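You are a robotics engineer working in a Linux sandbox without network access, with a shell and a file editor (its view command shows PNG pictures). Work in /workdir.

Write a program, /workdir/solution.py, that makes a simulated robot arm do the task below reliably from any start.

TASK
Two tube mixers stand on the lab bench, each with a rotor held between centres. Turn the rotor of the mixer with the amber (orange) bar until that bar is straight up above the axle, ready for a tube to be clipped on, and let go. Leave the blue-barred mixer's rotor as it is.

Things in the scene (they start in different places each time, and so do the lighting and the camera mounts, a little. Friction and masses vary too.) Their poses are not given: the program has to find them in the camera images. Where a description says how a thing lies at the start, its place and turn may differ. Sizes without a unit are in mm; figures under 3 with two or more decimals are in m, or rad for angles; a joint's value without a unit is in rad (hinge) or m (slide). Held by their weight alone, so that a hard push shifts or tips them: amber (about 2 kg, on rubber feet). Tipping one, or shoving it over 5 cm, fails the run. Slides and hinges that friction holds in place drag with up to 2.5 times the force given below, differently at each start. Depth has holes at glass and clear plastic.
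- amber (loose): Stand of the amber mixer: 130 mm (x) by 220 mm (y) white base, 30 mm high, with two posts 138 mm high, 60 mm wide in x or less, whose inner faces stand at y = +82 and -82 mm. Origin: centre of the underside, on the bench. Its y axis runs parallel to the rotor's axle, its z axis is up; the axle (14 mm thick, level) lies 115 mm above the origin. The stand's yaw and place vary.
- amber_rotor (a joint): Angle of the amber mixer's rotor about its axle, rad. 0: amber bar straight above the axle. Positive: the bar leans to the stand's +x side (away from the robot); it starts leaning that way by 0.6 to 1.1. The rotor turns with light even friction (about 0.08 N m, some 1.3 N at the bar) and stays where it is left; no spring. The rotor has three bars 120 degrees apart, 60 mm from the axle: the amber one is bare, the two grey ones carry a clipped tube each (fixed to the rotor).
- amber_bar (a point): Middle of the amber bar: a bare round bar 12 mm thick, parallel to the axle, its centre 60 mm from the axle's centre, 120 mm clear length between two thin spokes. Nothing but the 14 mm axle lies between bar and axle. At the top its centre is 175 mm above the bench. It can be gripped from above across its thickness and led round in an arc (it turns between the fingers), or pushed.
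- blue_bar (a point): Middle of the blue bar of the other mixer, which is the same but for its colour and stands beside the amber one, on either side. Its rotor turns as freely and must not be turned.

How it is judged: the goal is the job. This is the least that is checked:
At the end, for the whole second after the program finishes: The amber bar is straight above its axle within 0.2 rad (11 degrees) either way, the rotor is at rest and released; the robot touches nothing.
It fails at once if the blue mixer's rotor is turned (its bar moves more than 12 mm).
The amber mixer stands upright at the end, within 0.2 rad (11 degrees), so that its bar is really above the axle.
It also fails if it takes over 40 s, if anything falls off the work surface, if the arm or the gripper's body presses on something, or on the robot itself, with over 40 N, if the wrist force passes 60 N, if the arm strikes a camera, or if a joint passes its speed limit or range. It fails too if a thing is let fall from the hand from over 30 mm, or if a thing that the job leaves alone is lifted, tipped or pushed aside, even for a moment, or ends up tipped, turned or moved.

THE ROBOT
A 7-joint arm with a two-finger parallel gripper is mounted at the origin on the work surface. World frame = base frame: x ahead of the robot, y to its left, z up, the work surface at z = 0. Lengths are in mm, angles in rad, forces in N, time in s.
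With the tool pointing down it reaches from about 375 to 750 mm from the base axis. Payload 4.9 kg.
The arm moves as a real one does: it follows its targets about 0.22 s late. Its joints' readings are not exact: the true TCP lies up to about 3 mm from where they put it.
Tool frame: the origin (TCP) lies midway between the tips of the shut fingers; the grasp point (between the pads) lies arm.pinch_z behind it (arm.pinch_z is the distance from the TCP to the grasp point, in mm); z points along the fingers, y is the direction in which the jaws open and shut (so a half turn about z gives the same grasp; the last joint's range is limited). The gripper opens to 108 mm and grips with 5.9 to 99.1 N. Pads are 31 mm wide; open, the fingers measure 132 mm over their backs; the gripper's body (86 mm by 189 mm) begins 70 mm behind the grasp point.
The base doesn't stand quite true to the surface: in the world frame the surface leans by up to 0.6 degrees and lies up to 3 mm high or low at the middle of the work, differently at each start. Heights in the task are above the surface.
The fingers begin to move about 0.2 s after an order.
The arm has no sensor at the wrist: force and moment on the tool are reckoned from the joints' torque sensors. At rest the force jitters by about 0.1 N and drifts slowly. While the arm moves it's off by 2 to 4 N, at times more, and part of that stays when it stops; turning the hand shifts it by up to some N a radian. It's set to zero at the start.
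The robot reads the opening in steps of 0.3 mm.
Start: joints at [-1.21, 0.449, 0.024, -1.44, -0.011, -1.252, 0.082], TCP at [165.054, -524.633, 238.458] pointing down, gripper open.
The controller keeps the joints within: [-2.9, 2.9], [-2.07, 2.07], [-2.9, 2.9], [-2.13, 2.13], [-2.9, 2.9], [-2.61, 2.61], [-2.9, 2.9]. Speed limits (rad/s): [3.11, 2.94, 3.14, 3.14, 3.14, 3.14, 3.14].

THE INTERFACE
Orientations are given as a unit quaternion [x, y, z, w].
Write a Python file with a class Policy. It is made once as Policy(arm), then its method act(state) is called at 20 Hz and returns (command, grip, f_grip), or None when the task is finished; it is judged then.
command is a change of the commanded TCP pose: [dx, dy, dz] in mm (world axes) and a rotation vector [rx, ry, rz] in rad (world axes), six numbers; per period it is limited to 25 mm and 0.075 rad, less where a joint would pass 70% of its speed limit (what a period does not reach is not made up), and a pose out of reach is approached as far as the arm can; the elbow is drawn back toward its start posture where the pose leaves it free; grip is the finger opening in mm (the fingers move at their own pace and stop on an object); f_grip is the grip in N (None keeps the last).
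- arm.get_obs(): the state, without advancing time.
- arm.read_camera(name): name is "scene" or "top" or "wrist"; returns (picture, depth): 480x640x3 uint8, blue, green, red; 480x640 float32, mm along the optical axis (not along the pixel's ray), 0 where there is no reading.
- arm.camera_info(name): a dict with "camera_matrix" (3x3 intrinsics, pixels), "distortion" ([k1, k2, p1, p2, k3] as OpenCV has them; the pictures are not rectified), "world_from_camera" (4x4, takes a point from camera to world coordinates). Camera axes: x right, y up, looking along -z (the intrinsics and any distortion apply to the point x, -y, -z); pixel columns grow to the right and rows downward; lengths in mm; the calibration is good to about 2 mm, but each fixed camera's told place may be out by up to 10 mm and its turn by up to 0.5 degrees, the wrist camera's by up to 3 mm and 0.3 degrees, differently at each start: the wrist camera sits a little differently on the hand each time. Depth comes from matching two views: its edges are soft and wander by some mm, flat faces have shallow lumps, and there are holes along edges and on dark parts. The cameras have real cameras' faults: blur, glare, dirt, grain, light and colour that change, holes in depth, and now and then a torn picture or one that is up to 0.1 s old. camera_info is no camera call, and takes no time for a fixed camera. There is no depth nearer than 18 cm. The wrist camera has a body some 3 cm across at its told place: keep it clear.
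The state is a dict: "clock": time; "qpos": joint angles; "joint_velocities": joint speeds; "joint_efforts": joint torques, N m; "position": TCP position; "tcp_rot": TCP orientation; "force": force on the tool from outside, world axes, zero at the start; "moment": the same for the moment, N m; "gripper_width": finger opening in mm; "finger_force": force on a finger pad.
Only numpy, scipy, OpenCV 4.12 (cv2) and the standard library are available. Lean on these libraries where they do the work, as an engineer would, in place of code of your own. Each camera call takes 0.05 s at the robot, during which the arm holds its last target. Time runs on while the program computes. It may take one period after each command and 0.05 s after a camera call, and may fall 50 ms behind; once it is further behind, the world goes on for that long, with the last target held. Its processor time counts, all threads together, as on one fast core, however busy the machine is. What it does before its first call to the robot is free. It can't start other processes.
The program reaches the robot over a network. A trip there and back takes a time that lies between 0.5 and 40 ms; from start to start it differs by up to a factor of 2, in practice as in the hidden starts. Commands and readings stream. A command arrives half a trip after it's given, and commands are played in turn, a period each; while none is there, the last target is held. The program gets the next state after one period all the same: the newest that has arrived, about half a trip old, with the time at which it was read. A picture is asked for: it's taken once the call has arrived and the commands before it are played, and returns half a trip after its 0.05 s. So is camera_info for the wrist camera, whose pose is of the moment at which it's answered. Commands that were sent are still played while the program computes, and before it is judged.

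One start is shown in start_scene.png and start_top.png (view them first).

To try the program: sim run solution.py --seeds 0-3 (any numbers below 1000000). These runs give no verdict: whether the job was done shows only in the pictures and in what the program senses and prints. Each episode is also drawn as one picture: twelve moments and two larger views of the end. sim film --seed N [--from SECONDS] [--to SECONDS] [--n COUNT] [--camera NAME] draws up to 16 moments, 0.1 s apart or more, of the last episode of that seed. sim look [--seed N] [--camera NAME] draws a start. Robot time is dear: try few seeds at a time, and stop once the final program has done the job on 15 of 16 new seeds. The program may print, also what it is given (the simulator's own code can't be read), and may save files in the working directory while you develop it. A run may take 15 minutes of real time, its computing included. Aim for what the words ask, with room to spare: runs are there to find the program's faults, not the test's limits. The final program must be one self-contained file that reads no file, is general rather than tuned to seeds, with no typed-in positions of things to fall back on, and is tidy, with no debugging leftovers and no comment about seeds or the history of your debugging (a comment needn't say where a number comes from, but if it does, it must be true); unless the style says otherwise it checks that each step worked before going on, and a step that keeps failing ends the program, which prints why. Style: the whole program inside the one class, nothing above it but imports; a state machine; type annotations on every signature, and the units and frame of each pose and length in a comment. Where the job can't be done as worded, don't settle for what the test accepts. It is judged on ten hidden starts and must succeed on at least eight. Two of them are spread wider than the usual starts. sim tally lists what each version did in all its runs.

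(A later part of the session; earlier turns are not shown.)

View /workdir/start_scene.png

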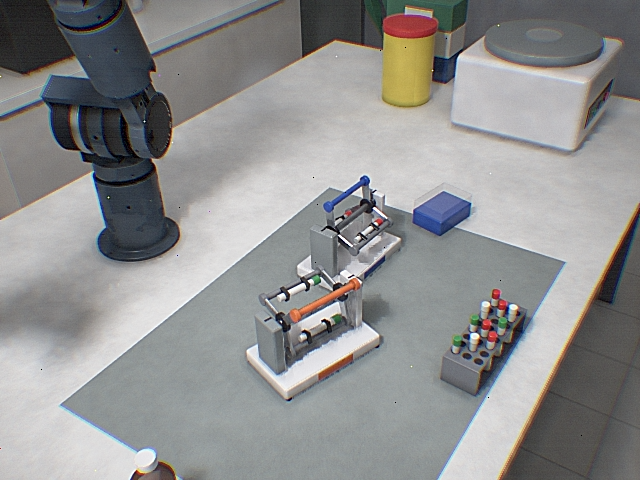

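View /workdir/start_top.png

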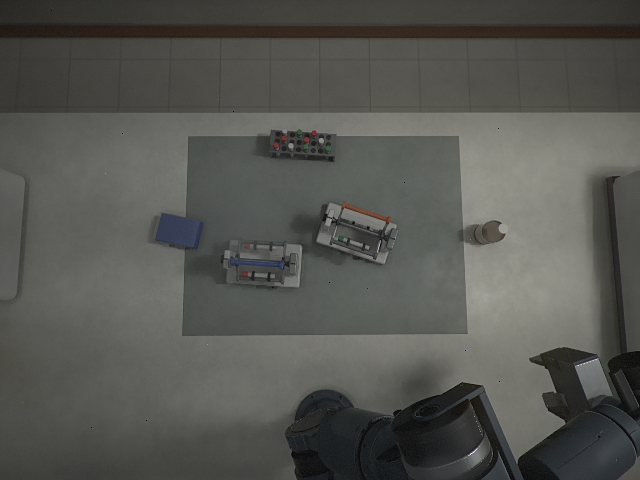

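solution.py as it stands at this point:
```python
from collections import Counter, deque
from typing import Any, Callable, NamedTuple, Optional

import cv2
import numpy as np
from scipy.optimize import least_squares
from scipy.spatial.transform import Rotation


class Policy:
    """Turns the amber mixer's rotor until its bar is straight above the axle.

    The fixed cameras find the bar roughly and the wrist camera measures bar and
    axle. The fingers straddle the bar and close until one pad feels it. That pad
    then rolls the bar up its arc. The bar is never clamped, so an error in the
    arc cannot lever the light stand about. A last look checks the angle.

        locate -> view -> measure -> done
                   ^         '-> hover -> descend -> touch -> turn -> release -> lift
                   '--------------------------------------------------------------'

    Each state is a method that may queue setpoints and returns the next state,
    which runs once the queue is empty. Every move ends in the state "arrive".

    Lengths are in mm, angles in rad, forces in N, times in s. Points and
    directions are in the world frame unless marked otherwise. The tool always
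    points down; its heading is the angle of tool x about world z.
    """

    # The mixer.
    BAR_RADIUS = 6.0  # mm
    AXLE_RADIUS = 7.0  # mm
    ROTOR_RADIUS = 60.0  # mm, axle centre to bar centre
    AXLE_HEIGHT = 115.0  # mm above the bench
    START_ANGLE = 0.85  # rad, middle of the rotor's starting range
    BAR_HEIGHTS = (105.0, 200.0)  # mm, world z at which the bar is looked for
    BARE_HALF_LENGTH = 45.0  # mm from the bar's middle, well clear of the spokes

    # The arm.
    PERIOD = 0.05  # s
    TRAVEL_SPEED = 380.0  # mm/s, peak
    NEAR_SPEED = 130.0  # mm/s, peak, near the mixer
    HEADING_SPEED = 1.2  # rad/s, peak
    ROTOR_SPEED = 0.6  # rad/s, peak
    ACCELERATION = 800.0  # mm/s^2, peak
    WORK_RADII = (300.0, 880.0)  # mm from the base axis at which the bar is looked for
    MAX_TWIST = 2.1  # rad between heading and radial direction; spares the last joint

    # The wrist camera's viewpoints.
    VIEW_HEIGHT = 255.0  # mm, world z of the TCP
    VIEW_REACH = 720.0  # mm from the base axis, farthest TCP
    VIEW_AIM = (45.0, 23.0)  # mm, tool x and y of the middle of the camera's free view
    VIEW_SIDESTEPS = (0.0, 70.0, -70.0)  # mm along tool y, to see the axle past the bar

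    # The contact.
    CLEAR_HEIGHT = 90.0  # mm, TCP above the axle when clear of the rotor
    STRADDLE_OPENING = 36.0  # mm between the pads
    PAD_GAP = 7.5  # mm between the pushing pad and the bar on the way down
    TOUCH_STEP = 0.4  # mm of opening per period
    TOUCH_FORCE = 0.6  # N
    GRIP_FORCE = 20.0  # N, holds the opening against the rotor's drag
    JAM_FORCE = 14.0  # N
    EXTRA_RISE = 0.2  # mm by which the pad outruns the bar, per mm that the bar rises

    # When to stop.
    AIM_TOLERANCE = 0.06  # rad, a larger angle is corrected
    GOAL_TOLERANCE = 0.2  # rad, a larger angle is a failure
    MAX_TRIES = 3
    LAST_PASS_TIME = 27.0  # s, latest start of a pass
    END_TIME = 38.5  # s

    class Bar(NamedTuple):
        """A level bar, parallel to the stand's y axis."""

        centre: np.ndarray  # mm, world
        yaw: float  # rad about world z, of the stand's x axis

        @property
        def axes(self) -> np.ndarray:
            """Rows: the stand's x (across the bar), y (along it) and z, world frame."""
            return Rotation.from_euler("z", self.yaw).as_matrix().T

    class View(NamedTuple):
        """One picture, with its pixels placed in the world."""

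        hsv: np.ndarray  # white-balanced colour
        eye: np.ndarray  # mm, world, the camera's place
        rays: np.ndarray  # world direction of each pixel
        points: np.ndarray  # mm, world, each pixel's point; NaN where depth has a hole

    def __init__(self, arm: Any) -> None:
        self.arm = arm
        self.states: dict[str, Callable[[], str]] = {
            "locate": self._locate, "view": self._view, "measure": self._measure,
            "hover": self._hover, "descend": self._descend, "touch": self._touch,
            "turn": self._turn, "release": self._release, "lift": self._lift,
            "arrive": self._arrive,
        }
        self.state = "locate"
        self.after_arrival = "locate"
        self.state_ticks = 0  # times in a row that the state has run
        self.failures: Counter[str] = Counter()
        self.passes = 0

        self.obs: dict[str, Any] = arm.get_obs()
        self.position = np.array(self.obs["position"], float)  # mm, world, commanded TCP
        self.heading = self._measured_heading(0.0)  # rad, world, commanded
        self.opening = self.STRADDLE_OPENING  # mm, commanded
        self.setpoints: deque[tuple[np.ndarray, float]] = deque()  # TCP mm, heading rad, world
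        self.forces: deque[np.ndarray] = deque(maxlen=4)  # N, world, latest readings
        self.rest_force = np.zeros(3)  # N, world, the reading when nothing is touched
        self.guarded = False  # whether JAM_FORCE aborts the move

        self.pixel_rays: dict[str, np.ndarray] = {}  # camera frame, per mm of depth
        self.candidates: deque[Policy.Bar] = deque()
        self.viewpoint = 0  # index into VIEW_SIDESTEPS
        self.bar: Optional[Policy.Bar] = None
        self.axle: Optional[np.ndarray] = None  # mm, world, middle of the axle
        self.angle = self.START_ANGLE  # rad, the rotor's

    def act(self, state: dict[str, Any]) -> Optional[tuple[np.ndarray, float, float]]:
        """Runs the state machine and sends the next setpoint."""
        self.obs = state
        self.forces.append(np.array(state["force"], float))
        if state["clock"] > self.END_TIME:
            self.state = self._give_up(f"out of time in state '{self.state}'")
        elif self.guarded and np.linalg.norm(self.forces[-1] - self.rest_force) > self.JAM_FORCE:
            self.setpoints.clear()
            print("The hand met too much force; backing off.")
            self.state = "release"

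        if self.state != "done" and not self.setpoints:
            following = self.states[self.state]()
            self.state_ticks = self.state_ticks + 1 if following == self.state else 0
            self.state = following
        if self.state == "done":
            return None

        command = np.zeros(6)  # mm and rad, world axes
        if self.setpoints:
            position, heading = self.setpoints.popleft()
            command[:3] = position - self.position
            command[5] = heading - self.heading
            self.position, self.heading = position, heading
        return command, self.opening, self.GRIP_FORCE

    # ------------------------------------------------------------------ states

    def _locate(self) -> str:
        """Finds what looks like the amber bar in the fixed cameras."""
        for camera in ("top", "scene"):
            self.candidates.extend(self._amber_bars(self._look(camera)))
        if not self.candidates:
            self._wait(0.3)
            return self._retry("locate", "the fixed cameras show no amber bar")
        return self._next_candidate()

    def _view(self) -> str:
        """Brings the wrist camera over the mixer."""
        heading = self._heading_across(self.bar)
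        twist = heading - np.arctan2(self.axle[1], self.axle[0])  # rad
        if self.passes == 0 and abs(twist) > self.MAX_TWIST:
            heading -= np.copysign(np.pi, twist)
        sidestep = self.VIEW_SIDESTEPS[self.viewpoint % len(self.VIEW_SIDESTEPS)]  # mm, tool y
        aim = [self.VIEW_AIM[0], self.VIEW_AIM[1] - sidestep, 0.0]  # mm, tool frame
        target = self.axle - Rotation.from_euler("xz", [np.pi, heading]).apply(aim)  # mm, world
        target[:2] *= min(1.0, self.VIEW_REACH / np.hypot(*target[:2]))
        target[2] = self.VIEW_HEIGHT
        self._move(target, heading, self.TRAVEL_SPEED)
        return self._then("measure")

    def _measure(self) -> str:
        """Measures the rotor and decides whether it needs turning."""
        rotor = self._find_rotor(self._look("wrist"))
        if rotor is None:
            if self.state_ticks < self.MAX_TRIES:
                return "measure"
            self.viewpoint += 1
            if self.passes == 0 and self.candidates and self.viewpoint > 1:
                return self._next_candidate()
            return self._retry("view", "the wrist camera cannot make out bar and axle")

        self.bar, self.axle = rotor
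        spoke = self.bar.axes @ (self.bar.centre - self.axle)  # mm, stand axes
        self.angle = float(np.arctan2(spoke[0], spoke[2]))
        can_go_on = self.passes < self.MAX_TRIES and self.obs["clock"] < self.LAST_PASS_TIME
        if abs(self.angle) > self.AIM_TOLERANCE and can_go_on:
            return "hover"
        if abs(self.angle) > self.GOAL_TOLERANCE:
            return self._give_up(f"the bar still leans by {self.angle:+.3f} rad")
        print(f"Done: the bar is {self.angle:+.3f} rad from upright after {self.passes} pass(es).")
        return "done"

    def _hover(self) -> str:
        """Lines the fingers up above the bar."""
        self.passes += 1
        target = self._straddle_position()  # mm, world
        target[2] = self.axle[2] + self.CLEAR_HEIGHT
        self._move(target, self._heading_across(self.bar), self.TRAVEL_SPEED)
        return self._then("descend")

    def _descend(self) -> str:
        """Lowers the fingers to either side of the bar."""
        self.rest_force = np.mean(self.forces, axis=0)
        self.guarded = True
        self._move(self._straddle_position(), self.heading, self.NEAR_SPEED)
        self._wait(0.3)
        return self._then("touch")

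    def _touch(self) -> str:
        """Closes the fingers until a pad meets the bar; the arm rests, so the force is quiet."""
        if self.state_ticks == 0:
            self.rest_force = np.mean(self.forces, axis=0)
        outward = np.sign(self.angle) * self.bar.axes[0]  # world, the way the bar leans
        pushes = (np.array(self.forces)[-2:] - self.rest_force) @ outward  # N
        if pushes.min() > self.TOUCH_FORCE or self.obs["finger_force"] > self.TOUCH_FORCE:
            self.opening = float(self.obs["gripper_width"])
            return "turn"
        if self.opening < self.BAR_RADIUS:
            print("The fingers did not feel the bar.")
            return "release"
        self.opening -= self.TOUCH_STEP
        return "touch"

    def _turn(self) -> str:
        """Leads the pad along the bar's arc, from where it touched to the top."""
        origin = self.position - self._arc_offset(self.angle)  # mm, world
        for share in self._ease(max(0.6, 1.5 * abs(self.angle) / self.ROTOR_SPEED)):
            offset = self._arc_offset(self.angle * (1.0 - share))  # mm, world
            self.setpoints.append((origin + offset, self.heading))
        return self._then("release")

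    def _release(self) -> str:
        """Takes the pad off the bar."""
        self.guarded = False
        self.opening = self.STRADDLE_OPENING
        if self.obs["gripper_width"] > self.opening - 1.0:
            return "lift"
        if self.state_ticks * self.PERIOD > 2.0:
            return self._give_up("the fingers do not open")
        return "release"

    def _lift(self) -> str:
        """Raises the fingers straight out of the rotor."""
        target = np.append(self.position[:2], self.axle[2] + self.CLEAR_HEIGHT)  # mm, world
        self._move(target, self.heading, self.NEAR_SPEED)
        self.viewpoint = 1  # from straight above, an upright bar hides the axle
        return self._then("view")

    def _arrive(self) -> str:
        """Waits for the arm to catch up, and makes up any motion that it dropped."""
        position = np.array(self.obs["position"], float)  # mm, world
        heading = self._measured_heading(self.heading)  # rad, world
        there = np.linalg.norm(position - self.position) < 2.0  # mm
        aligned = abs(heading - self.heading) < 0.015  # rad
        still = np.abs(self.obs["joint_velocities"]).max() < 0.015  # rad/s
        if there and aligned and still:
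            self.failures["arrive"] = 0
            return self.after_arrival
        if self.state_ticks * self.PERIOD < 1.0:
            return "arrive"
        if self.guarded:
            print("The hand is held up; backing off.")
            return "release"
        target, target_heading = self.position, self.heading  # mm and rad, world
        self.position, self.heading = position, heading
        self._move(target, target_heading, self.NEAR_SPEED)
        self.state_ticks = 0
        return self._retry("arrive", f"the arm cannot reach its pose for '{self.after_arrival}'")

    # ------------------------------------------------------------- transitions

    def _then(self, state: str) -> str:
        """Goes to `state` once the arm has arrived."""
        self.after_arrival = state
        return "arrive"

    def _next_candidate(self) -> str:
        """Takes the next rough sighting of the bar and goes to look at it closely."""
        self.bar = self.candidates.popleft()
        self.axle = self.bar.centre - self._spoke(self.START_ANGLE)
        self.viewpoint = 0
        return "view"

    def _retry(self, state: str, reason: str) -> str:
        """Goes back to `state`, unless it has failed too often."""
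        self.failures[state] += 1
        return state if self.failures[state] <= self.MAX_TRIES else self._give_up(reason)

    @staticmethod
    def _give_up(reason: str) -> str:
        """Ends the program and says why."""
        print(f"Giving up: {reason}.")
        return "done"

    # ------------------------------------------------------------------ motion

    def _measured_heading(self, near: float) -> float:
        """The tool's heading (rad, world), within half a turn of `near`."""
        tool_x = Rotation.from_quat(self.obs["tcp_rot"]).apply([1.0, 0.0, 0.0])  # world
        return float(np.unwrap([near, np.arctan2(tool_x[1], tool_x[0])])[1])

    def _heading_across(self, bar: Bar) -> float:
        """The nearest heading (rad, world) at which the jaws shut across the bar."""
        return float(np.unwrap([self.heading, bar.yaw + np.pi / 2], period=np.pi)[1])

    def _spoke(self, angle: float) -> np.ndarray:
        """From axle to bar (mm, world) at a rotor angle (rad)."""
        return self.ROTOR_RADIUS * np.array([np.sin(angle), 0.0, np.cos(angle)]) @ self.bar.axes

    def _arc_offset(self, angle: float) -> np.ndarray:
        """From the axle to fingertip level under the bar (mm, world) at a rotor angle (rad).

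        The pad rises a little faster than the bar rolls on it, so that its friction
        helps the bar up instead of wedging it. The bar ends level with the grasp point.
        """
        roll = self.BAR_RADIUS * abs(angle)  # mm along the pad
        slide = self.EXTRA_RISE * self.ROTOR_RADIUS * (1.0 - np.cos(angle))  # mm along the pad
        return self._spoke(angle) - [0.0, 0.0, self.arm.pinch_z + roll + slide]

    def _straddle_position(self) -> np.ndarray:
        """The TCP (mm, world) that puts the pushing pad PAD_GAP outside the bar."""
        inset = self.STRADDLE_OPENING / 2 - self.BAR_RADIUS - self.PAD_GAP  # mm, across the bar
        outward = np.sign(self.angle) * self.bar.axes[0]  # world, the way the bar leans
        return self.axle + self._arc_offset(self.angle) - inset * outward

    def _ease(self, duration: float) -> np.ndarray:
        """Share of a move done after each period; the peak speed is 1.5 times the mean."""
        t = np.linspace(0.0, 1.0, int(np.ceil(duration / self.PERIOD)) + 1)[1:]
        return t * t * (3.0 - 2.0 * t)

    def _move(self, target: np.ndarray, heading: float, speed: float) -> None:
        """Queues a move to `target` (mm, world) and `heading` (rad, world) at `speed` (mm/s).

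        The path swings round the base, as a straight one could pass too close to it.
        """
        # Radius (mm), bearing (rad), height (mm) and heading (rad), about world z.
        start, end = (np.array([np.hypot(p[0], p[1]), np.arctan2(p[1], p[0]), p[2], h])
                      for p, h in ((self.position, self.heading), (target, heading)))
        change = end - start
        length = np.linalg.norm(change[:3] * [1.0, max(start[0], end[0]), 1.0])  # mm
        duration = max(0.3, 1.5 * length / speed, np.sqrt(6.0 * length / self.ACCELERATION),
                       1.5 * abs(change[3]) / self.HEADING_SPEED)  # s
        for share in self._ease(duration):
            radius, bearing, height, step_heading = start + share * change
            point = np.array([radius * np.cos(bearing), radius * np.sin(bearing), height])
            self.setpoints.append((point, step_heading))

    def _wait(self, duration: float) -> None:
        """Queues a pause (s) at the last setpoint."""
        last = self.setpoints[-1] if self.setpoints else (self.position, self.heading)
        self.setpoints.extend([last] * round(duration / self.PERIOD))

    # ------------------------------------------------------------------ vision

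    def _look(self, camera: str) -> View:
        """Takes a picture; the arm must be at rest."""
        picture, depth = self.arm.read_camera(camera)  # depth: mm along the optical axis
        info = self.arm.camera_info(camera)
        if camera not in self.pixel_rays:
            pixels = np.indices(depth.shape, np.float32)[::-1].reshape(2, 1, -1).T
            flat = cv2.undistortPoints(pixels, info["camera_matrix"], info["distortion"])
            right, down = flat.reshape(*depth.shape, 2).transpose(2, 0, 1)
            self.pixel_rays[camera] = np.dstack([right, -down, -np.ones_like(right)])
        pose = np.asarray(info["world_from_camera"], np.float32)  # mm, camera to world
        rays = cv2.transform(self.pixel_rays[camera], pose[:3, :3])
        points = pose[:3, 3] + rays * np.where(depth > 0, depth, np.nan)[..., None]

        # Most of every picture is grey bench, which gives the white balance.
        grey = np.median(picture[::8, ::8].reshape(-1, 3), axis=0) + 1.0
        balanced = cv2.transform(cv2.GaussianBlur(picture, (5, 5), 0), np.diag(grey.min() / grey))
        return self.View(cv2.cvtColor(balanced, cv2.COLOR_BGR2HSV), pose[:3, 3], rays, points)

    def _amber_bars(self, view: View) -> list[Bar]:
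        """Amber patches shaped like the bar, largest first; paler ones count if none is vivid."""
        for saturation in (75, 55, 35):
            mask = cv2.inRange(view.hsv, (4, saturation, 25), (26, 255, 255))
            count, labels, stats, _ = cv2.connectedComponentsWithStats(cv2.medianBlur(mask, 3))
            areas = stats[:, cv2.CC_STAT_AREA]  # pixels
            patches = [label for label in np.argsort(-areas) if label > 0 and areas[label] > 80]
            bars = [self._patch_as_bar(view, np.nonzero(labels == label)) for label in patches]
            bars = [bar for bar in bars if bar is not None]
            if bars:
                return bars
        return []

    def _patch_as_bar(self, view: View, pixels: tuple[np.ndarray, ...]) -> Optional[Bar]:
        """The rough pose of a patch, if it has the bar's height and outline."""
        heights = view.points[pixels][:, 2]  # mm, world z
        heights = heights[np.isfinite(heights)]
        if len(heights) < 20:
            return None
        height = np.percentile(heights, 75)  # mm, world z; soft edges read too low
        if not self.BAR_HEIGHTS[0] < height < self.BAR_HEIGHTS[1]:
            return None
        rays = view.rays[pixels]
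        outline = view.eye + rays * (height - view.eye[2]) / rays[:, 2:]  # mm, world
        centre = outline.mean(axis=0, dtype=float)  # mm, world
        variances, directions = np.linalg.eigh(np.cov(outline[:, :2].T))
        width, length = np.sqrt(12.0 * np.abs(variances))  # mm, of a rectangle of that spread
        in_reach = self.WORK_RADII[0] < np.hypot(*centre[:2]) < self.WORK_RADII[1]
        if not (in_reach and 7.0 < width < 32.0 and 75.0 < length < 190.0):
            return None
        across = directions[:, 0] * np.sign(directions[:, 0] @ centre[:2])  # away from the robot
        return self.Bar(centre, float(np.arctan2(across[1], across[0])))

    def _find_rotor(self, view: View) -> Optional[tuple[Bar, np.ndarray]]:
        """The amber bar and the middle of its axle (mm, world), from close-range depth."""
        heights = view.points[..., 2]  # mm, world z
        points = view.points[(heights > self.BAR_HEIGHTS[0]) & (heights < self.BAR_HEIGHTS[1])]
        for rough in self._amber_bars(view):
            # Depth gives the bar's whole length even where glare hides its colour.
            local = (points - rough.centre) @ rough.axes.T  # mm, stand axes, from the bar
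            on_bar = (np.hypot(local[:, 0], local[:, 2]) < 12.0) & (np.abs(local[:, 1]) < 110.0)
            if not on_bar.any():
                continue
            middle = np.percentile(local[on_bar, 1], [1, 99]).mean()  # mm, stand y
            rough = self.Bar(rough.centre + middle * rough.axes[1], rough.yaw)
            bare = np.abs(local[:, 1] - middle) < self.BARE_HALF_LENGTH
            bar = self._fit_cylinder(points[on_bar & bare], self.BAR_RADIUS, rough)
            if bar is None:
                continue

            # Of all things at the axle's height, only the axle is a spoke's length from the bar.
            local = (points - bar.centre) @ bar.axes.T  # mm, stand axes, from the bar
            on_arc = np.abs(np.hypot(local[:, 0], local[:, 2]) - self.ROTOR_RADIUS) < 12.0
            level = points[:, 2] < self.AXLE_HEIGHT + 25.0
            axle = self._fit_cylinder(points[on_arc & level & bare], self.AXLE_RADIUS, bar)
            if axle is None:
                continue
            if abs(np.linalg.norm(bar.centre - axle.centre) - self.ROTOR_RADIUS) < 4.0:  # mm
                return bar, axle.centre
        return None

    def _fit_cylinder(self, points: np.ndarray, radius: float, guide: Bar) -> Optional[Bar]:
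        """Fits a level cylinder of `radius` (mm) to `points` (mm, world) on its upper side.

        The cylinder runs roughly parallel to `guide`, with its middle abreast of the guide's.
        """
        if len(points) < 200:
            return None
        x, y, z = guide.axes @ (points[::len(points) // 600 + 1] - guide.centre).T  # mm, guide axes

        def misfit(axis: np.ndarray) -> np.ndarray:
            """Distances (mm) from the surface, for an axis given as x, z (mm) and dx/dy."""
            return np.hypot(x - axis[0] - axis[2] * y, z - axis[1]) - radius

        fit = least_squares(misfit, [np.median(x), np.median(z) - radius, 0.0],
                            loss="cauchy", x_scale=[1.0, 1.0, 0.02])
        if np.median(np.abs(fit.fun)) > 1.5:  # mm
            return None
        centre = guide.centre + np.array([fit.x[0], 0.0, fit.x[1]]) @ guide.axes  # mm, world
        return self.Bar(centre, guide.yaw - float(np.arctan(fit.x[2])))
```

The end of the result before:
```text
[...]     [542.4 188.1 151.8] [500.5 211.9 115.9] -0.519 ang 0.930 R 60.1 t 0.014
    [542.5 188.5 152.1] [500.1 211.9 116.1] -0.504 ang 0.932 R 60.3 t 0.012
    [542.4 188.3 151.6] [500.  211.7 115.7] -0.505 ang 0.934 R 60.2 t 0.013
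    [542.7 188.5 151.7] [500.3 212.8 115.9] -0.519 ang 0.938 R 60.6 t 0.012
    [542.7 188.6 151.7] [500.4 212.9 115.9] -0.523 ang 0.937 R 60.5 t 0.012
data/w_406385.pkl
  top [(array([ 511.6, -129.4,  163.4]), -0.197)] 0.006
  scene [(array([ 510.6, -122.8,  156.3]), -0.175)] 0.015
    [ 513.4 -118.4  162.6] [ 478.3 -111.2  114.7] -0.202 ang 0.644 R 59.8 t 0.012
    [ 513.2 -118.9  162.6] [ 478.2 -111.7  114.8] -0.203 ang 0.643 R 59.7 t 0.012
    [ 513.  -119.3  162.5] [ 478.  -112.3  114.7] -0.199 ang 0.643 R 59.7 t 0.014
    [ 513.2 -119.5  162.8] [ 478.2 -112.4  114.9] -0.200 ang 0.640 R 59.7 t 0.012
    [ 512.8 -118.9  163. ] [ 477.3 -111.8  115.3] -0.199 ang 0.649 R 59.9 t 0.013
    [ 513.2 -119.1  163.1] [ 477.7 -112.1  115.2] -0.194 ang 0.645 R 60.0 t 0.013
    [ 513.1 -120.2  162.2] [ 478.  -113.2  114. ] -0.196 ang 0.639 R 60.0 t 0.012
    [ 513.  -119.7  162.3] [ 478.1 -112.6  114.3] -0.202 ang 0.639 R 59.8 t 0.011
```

```bash
cd /workdir; cat solution.py tail.txt > dbg.py; sim run dbg.py --seeds 2-4
```

```text
seed 2: ran (9.93 s, 0.11 s of it while the program computed)
  peaks (forces smoothed over 0.04 s; joint_speed as a share of its limit): {'wrist_N': 0.56, 'joint_speed': 0.17}
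  printed:
    Giving up: the arm cannot reach its pose for 'measure'.
seed 3: ran (16.22 s, 0.12 s of it while the program computed)
  peaks (forces smoothed over 0.04 s; joint_speed as a share of its limit): {'wrist_N': 3.95, 'joint_speed': 0.31}
  printed:
    5.0 measure->hover [ 512.7 -122.   162.6] axle [ 477.4 -114.8  114.8] yaw -0.203 ang 0.645 q4,7 [-1.6  1.7]
    10.0 touch w 19.8 ff 0.95 [ 1.9  0.4 -0.7]
    Done: the bar is -0.004 rad from upright after 1 pass(es).
    14.8 measure->done [ 475.3 -122.3  175.2] axle [ 475.5 -122.3  115.5] yaw -0.192 ang -0.004 q4,7 [-1.7  1.7]
    turn max|F| [3.7 1.  2.9] pad 1.8 pad elsewhere 0.0 406385
seed 4: ran (10.51 s, 0.1 s of it while the program computed)
  peaks (forces smoothed over 0.04 s; joint_speed as a share of its limit): {'wrist_N': 0.57, 'joint_speed': 0.16}
  printed:
    Giving up: the arm cannot reach its pose for 'measure'.
seed 2 drawn, picture: /workdir/pics/film_11_2.png
seed 3 drawn, picture: /workdir/pics/film_11_3.png
seed 4 drawn, picture: /workdir/pics/film_11_4.png
3 run
```

```bash
cd /workdir; python3 -c "
import pickle,numpy as np
np.set_printoptions(precision=2,suppress=True,linewidth=200)
L,_=pickle.load(open('data/r_404321.pkl','rb'))
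for l in L[::6]: print('%.2f'%l[0],l[1],l[3],l[8])
L,_=pickle.load(open('data/r_406385.pkl','rb'))
for l in L[::2]:
  if 6<l[0]<13.5: print('%.2f'%l[0],l[1],l[2],l[3],l[4],'%.2f %.1f %.1f'%l[5:8])
"
```

```text
0.00 view [ 165.02 -524.42  237.98] [-1.21  0.45  0.02 -1.44 -0.01 -1.25  0.08]
0.56 arrive [ 165.74 -524.21  237.97] [-1.21  0.45  0.02 -1.44 -0.01 -1.25  0.08]
0.86 arrive [ 186.01 -516.21  238.7 ] [-1.18  0.44  0.04 -1.45 -0.02 -1.25  0.07]
1.16 arrive [ 232.31 -494.25  239.83] [-1.11  0.43  0.08 -1.46 -0.03 -1.25  0.04]
1.46 arrive [ 296.03 -454.24  241.29] [-1.01  0.41  0.13 -1.49 -0.05 -1.25  0.  ]
1.76 arrive [ 366.08 -393.28  243.1 ] [-0.88  0.39  0.19 -1.51 -0.08 -1.25 -0.05]
2.06 arrive [ 430.6  -311.99  245.16] [-0.73  0.37  0.26 -1.54 -0.1  -1.24 -0.11]
2.36 arrive [ 479.66 -215.62  247.34] [-0.58  0.34  0.32 -1.57 -0.11 -1.24 -0.18]
2.66 arrive [ 507.6  -113.18  249.5 ] [-0.42  0.32  0.38 -1.6  -0.12 -1.24 -0.25]
2.96 arrive [514.38 -15.21 251.51] [-0.27  0.31  0.42 -1.62 -0.13 -1.24 -0.31]
3.26 arrive [505.2   68.71 253.26] [-0.13  0.29  0.46 -1.64 -0.13 -1.24 -0.38]
3.56 arrive [489.02 131.16 254.7 ] [-0.01  0.28  0.47 -1.65 -0.13 -1.24 -0.43]
3.86 arrive [474.77 168.54 255.28] [ 0.08  0.28  0.45 -1.65 -0.13 -1.24 -0.47]
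4.16 arrive [470.41 178.26 255.92] [ 0.13  0.28  0.41 -1.64 -0.12 -1.24 -0.49]
4.46 arrive [470.   179.37 255.45] [ 0.17  0.29  0.37 -1.63 -0.11 -1.24 -0.5 ]
4.76 arrive [469.92 179.68 255.46] [ 0.2   0.29  0.33 -1.63 -0.1  -1.24 -0.52]
5.06 arrive [469.92 179.75 255.43] [ 0.23  0.3   0.29 -1.62 -0.09 -1.24 -0.53]
5.36 arrive [469.83 179.92 255.08] [ 0.25  0.3   0.26 -1.61 -0.08 -1.24 -0.53]
5.66 arrive [469.86 179.96 255.02] [ 0.27  0.3   0.23 -1.6  -0.07 -1.24 -0.54]
5.96 arrive [469.91 180.   255.01] [ 0.29  0.31  0.2  -1.6  -0.06 -1.24 -0.55]
6.26 arrive [469.97 180.03 255.01] [ 0.31  0.31  0.18 -1.59 -0.06 -1.24 -0.56]
6.56 arrive [469.89 179.96 255.01] [ 0.33  0.32  0.16 -1.59 -0.05 -1.24 -0.56]
6.86 arrive [469.8  179.91 255.  ] [ 0.34  0.32  0.14 -1.58 -0.05 -1.24 -0.57]
7.16 arrive [469.78 179.9  255.  ] [ 0.35  0.32  0.12 -1.58 -0.04 -1.24 -0.57]
7.46 arrive [469.78 179.89 255.  ] [ 0.36  0.32  0.11 -1.58 -0.04 -1.24 -0.58]
7.76 arrive [469.83 179.92 255.  ] [ 0.37  0.33  0.1  -1.57 -0.03 -1.24 -0.58]
8.06 arrive [469.86 179.94 255.  ] [ 0.38  0.33  0.08 -1.57 -0.03 -1.24 -0.59]
8.36 arrive [469.87 179.94 255.  ] [ 0.39  0.33  0.07 -1.57 -0.03 -1.24 -0.59]
6.02 arrive descend [ 505.92 -110.03  218.25] [-0.23  0.28 -1.34] 0.00 35.9 36.0
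6.12 arrive descend [ 506.93 -115.52  211.47] [-0.13  0.38 -1.38] 0.00 35.9 36.0
6.22 arrive descend [ 507.56 -118.66  207.63] [-0.08 -0.82 -0.85] 0.00 35.9 36.0
6.32 arrive descend [ 508.06 -119.91  206.18] [ 0.79 -0.53 -0.28] 0.00 35.9 36.0
6.42 descend descend [ 508.36 -120.37  205.68] [ 0.51 -0.41 -0.18] 0.00 35.9 36.0
6.52 arrive touch [ 508.44 -120.6   205.39] [-0.26  0.07  0.24] 0.00 35.9 36.0
6.62 arrive touch [ 508.46 -120.8   205.08] [-0.05  0.53  1.05] 0.00 35.9 36.0
6.72 arrive touch [ 508.6  -121.08  203.58] [-0.33  0.54  1.13] 0.00 35.9 36.0
6.82 arrive touch [ 508.61 -121.44  198.86] [-0.95 -0.71  0.15] 0.00 35.9 36.0
6.92 arrive touch [ 508.5  -121.49  190.49] [-1.01 -0.4  -0.6 ] 0.00 35.9 36.0
7.02 arrive touch [ 508.41 -121.31  179.66] [-0.58 -1.8  -0.01] 0.00 35.9 36.0
7.12 arrive touch [ 508.29 -121.15  168.15] [ 0.32 -1.76 -1.68] 0.00 35.9 36.0
7.22 arrive touch [ 508.15 -121.04  157.91] [ 0.84  0.13 -1.91] 0.00 35.9 36.0
7.32 arrive touch [ 508.02 -120.99  150.85] [-1.27 -0.93 -2.2 ] 0.00 35.9 36.0
7.42 arrive touch [ 508.18 -121.02  147.54] [-1.21 -0.89 -1.6 ] 0.00 35.9 36.0
7.52 arrive touch [ 508.43 -121.07  146.35] [-1.04 -1.15 -2.03] 0.00 35.9 36.0
7.62 touch touch [ 508.51 -121.08  145.84] [-0.67 -1.29 -1.49] 0.00 35.9 36.0
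7.72 touch touch [ 508.5  -121.08  145.51] [0.2  0.13 0.4 ] 0.00 35.9 35.2
7.82 touch touch [ 508.45 -121.07  145.27] [0.25 0.24 0.26] 0.00 35.9 34.4
7.92 touch touch [ 508.41 -121.06  145.12] [0.32 0.1  0.16] 0.00 35.9 33.6
8.02 touch touch [ 508.36 -121.05  145.03] [0.29 0.26 0.35] 0.00 35.3 32.8
8.12 touch touch [ 508.3  -121.04  144.97] [0.27 0.07 0.4 ] 0.00 34.4 32.0
8.22 touch touch [ 508.26 -121.04  144.93] [0.27 0.12 0.16] 0.00 33.6 31.2
8.32 touch touch [ 508.21 -121.02  144.89] [ 0.29 -0.03  0.17] 0.00 33.0 30.4
8.42 touch touch [ 508.16 -121.02  144.85] [ 0.37 -0.06  0.05] 0.00 32.1 29.6
8.52 touch touch [ 508.12 -121.02  144.83] [0.29 0.12 0.04] 0.00 31.3 28.8
8.62 touch touch [ 508.08 -121.01  144.8 ] [ 0.21  0.26 -0.12] 0.00 30.4 28.0
8.72 touch touch [ 508.04 -121.    144.77] [0.15 0.31 0.01] 0.00 29.8 27.2
8.82 touch touch [ 508.11 -121.01  144.8 ] [ 0.31  0.35 -0.17] 0.00 29.0 26.4
8.92 touch touch [ 508.23 -121.03  144.87] [ 0.06  0.48 -0.12] 0.00 28.1 25.6
9.02 touch touch [ 508.29 -121.04  144.91] [ 0.27  0.54 -0.13] 0.00 27.3 24.8
9.12 touch touch [ 508.33 -121.05  144.92] [ 0.26  0.62 -0.16] 0.00 26.4 24.0
9.22 touch touch [ 508.35 -121.05  144.93] [ 0.01  0.59 -0.08] 0.00 25.8 23.2
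9.32 touch touch [ 508.37 -121.05  144.94] [ 0.03  0.57 -0.11] 0.00 25.0 22.4
9.42 touch touch [ 508.38 -121.05  144.94] [-0.02  0.57 -0.09] 0.00 24.1 21.6
9.52 touch touch [ 508.39 -121.05  144.95] [-0.03  0.62 -0.08] 0.00 23.2 20.8
9.62 touch touch [ 508.4  -121.06  144.95] [ 0.02  0.55 -0.05] 0.00 22.4 20.0
9.72 touch touch [ 508.4  -121.06  144.95] [0.04 0.64 0.04] 0.00 21.8 19.2
9.82 touch touch [ 508.41 -121.06  144.95] [ 0.11  0.63 -0.05] 0.00 21.0 18.4
9.92 touch touch [ 508.42 -121.06  144.95] [ 0.45  0.6  -0.12] 0.32 20.1 17.6
10.02 arrive release [ 508.65 -121.11  145.03] [ 2.25  0.79 -0.16] 1.10 19.2 19.8
10.12 arrive release [ 508.88 -121.15  145.12] [2.98 0.72 0.52] 1.56 18.7 19.8
10.22 arrive release [ 509.05 -121.19  145.19] [2.71 0.63 1.74] 1.22 18.1 19.8
10.32 arrive release [ 508.35 -121.03  145.11] [1.08 0.45 0.61] 0.43 19.5 19.8
10.42 arrive release [ 507.84 -120.91  145.48] [ 1.84  0.26 -1.31] 1.07 19.8 19.8
10.52 arrive release [ 506.39 -120.63  146.7 ] [ 1.56  0.44 -0.49] 1.02 19.8 19.8
10.62 arrive release [ 504.35 -120.22  148.4 ] [ 1.65  0.69 -1.56] 0.81 19.8 19.8
10.72 arrive release [ 502.26 -119.78  150.35] [ 2.71  0.36 -2.4 ] 0.82 19.8 19.8
10.82 arrive release [ 499.81 -119.27  152.37] [ 2.31  0.36 -1.39] 0.84 19.8 19.8
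10.92 arrive release [ 497.03 -118.7   154.36] [ 1.88  0.46 -0.66] 0.85 19.8 19.8
11.02 arrive release [ 494.01 -118.09  156.23] [ 3.01  0.61 -1.49] 0.87 19.8 19.8
11.12 arrive release [ 490.86 -117.45  157.92] [ 3.04  0.64 -1.52] 0.89 19.8 19.8
11.22 arrive release [ 487.62 -116.79  159.38] [ 2.78 -0.33 -1.2 ] 0.90 19.8 19.8
11.32 arrive release [ 484.3  -116.12  160.58] [ 2.34 -0.19 -2.94] 0.92 19.8 19.8
11.42 arrive release [ 481.3  -115.52  161.51] [ 2.03  0.18 -2.08] 0.96 19.8 19.8
11.52 arrive release [ 478.83 -115.    162.21] [ 1.99  0.47 -2.94] 0.98 19.8 19.8
11.62 arrive release [ 476.67 -114.56  162.68] [ 2.06  0.44 -2.21] 0.99 19.8 19.8
11.72 arrive release [ 475.03 -114.22  162.97] [ 1.59  0.27 -2.4 ] 1.01 19.8 19.8
11.82 arrive release [ 473.98 -114.    163.14] [ 1.8  -0.15 -2.45] 1.02 19.8 19.8
11.92 release release [ 473.48 -113.9   163.19] [ 2.21  0.3  -2.55] 1.03 19.8 36.0
12.02 release release [ 473.27 -113.86  163.21] [ 2.18  0.35 -2.15] 1.04 19.8 36.0
12.12 release release [ 473.17 -113.84  163.22] [ 2.35  0.37 -2.11] 1.05 19.8 36.0
12.22 release release [ 472.97 -113.76  163.18] [ 0.16  0.72 -0.8 ] 0.00 23.5 36.0
12.32 release release [ 472.87 -113.75  163.17] [ 0.39  0.63 -0.76] 0.00 33.6 36.0
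12.42 arrive view [ 472.85 -113.75  163.19] [ 0.41  0.58 -0.63] 0.00 35.6 36.0
12.52 arrive view [ 472.82 -113.75  163.2 ] [ 0.3   0.61 -0.79] 0.00 35.9 36.0
12.62 arrive view [ 472.44 -113.7   163.38] [ 0.68  0.69 -1.64] 0.00 35.9 36.0
12.72 arrive view [ 472.22 -113.61  165.86] [-0.24  0.01 -1.38] 0.00 35.9 36.0
12.82 arrive view [ 472.61 -113.53  171.83] [-1.07  0.94 -0.02] 0.00 35.9 36.0
12.92 arrive view [ 472.97 -113.5   180.25] [ 0.94  0.79 -1.44] 0.00 35.9 36.0
13.02 arrive view [ 473.21 -113.76  189.36] [ 0.45  0.95 -0.6 ] 0.00 35.9 36.0
13.12 arrive view [ 473.36 -113.83  196.97] [ 0.07 -0.05  0.46] 0.00 35.9 36.0
13.22 arrive view [ 473.39 -113.61  201.37] [0.67 0.46 0.16] 0.00 35.9 36.0
13.32 arrive view [ 473.15 -113.57  203.15] [-0.05  0.4  -0.41] 0.00 35.9 36.0
13.42 arrive view [ 472.97 -113.66  203.82] [ 0.31  0.64 -1.12] 0.00 35.9 36.0
```

```bash
cd /workdir; python3 - <<'E'
s=open('solution.py').read()
def rep(a,b):
    global s
    assert s.count(a)==1,a
    s=s.replace(a,b)
rep('''        still = np.abs(self.obs["joint_velocities"]).max() < 0.015  # rad/s
''','''        still = np.linalg.norm(position - self.trail[0]) < 0.8  # mm
''')
rep('''        self.forces: deque''','''        self.trail: deque[np.ndarray] = deque(maxlen=4)  # mm, world, latest TCP readings
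        self.forces: deque''')
rep('''        self.forces.append(''','''        self.trail.append(np.array(state["position"], float))
        self.forces.append(''')
rep('''        position = np.array(self.obs["position"], float)  # mm, world
        heading =''','''        position = self.trail[-1]  # mm, world
        heading =''')
rep('''            self.state = "release"
''','''            self.state, self.state_ticks = "release", 0
''')
rep('''        """Closes the fingers until a pad meets the bar; the arm rests, so the force is quiet."""
        if self.state_ticks == 0:
            self.rest_force = np.mean(self.forces, axis=0)
        outward = np.sign(self.angle) * self.bar.axes[0]  # world, the way the bar leans
        pushes = (np.array(self.forces)[-2:] - self.rest_force) @ outward  # N
        if pushes.min() > self.TOUCH_FORCE or self.obs["finger_force"] > self.TOUCH_FORCE:
''','''        """Closes the fingers until a pad meets the bar, which cancels the camera's offset."""
        if self.obs["finger_force"] > self.TOUCH_FORCE:
''')
rep("TOUCH_FORCE = 0.6  # N","TOUCH_FORCE = 0.2  # N on the pad")
rep("JAM_FORCE = 14.0  # N","JAM_FORCE = 14.0  # N on the tool")
rep('''self.NEAR_SPEED)
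        self._wait(0.3)
''','''self.NEAR_SPEED)
''')
rep('''        """Queues a pause (s) at the last setpoint."""
        last = self.setpoints[-1] if self.setpoints else (self.position, self.heading)
        self.setpoints.extend([last] * round(duration / self.PERIOD))
''','''        """Queues a pause (s)."""
        self.setpoints.extend([(self.position, self.heading)] * round(duration / self.PERIOD))
''')
open('solution.py','w').write(s)
E
cat solution.py tail.txt > dbg.py; sim run dbg.py --seeds 0,2,4,5
```

```text
seed 0: ran (17.26 s, 0.05 s of it while the program computed)
  peaks (forces smoothed over 0.04 s; joint_speed as a share of its limit): {'wrist_N': 3.72, 'joint_speed': 0.16}
  printed:
    4.6 measure->hover [644.2 185.9 149.1] axle [595.3 205.4 120.9] yaw -0.379 ang 1.079 q4,7 [-1.3 -0.7]
    9.8 touch w 21.2 ff 0.32 [2.1 0.5 0.3]
    Done: the bar is +0.020 rad from upright after 1 pass(es).
    15.8 measure->done [598.7 212.1 181.1] axle [597.6 212.5 121.3] yaw -0.371 ang 0.020 q4,7 [-1.1 -0.9]
    turn max|F| [4.7 1.3 2.6] pad 1.9 pad elsewhere 0.0 414321
seed 2: ran (16.84 s, 0.17 s of it while the program computed)
  peaks (forces smoothed over 0.04 s; joint_speed as a share of its limit): {'wrist_N': 4.29, 'joint_speed': 0.17}
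  printed:
    4.4 measure->hover [541.1 183.5 152.2] axle [499.3 207.4 116.4] yaw -0.519 ang 0.931 q4,7 [-1.6 -0.5]
    9.7 touch w 20.4 ff 0.60 [ 0.8  0.5 -1.4]
    Done: the bar is +0.011 rad from upright after 1 pass(es).
    15.4 measure->done [503.8 213.7 176.7] axle [503.2 214.  116.6] yaw -0.514 ang 0.011 q4,7 [-1.4 -0.7]
    turn max|F| [5.3 1.7 5.2] pad 2.1 pad elsewhere 0.0 404321
seed 4: ran (16.99 s, 0.05 s of it while the program computed)
  peaks (forces smoothed over 0.04 s; joint_speed as a share of its limit): {'wrist_N': 3.72, 'joint_speed': 0.16}
  printed:
    4.9 measure->hover [647.3 278.8 156.1] axle [602.6 290.2 118.5] yaw -0.249 ang 0.886 q4,7 [-1.3 -0.7]
    10.0 touch w 22.1 ff 0.39 [ 1.2  2.7 -2. ]
    Done: the bar is +0.004 rad from upright after 1 pass(es).
    15.6 measure->done [606.1 299.3 178.1] axle [605.8 299.4 118.7] yaw -0.248 ang 0.004 q4,7 [-0.9 -0.9]
    turn max|F| [3.8 4.  3.2] pad 1.8 pad elsewhere 0.0 401057
seed 5: ran (16.22 s, 0.06 s of it while the program computed)
  peaks (forces smoothed over 0.04 s; joint_speed as a share of its limit): {'wrist_N': 5.09, 'joint_speed': 0.3}
  printed:
    3.6 measure->hover [ 623.4 -112.2  140.4] axle [572.6 -94.9 113.4] yaw -0.329 ang 1.105 q4,7 [-1.2  1.9]
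    8.7 touch w 21.5 ff 0.59 [ 1.7 -0.4 -0.3]
    Done: the bar is -0.016 rad from upright after 1 pass(es).
    14.8 measure->done [ 568.8 -104.8  173.5] axle [ 569.7 -105.1  113.7] yaw -0.330 ang -0.016 q4,7 [-1.4  1.9]
    turn max|F| [5.3 1.8 4.3] pad 2.6 pad elsewhere 0.0 403913
seed 0 drawn, picture: /workdir/pics/film_15_0.png
seed 2 drawn, picture: /workdir/pics/film_15_2.png
seed 4 drawn, picture: /workdir/pics/film_15_4.png
seed 5 drawn, picture: /workdir/pics/film_15_5.png
4 run
```

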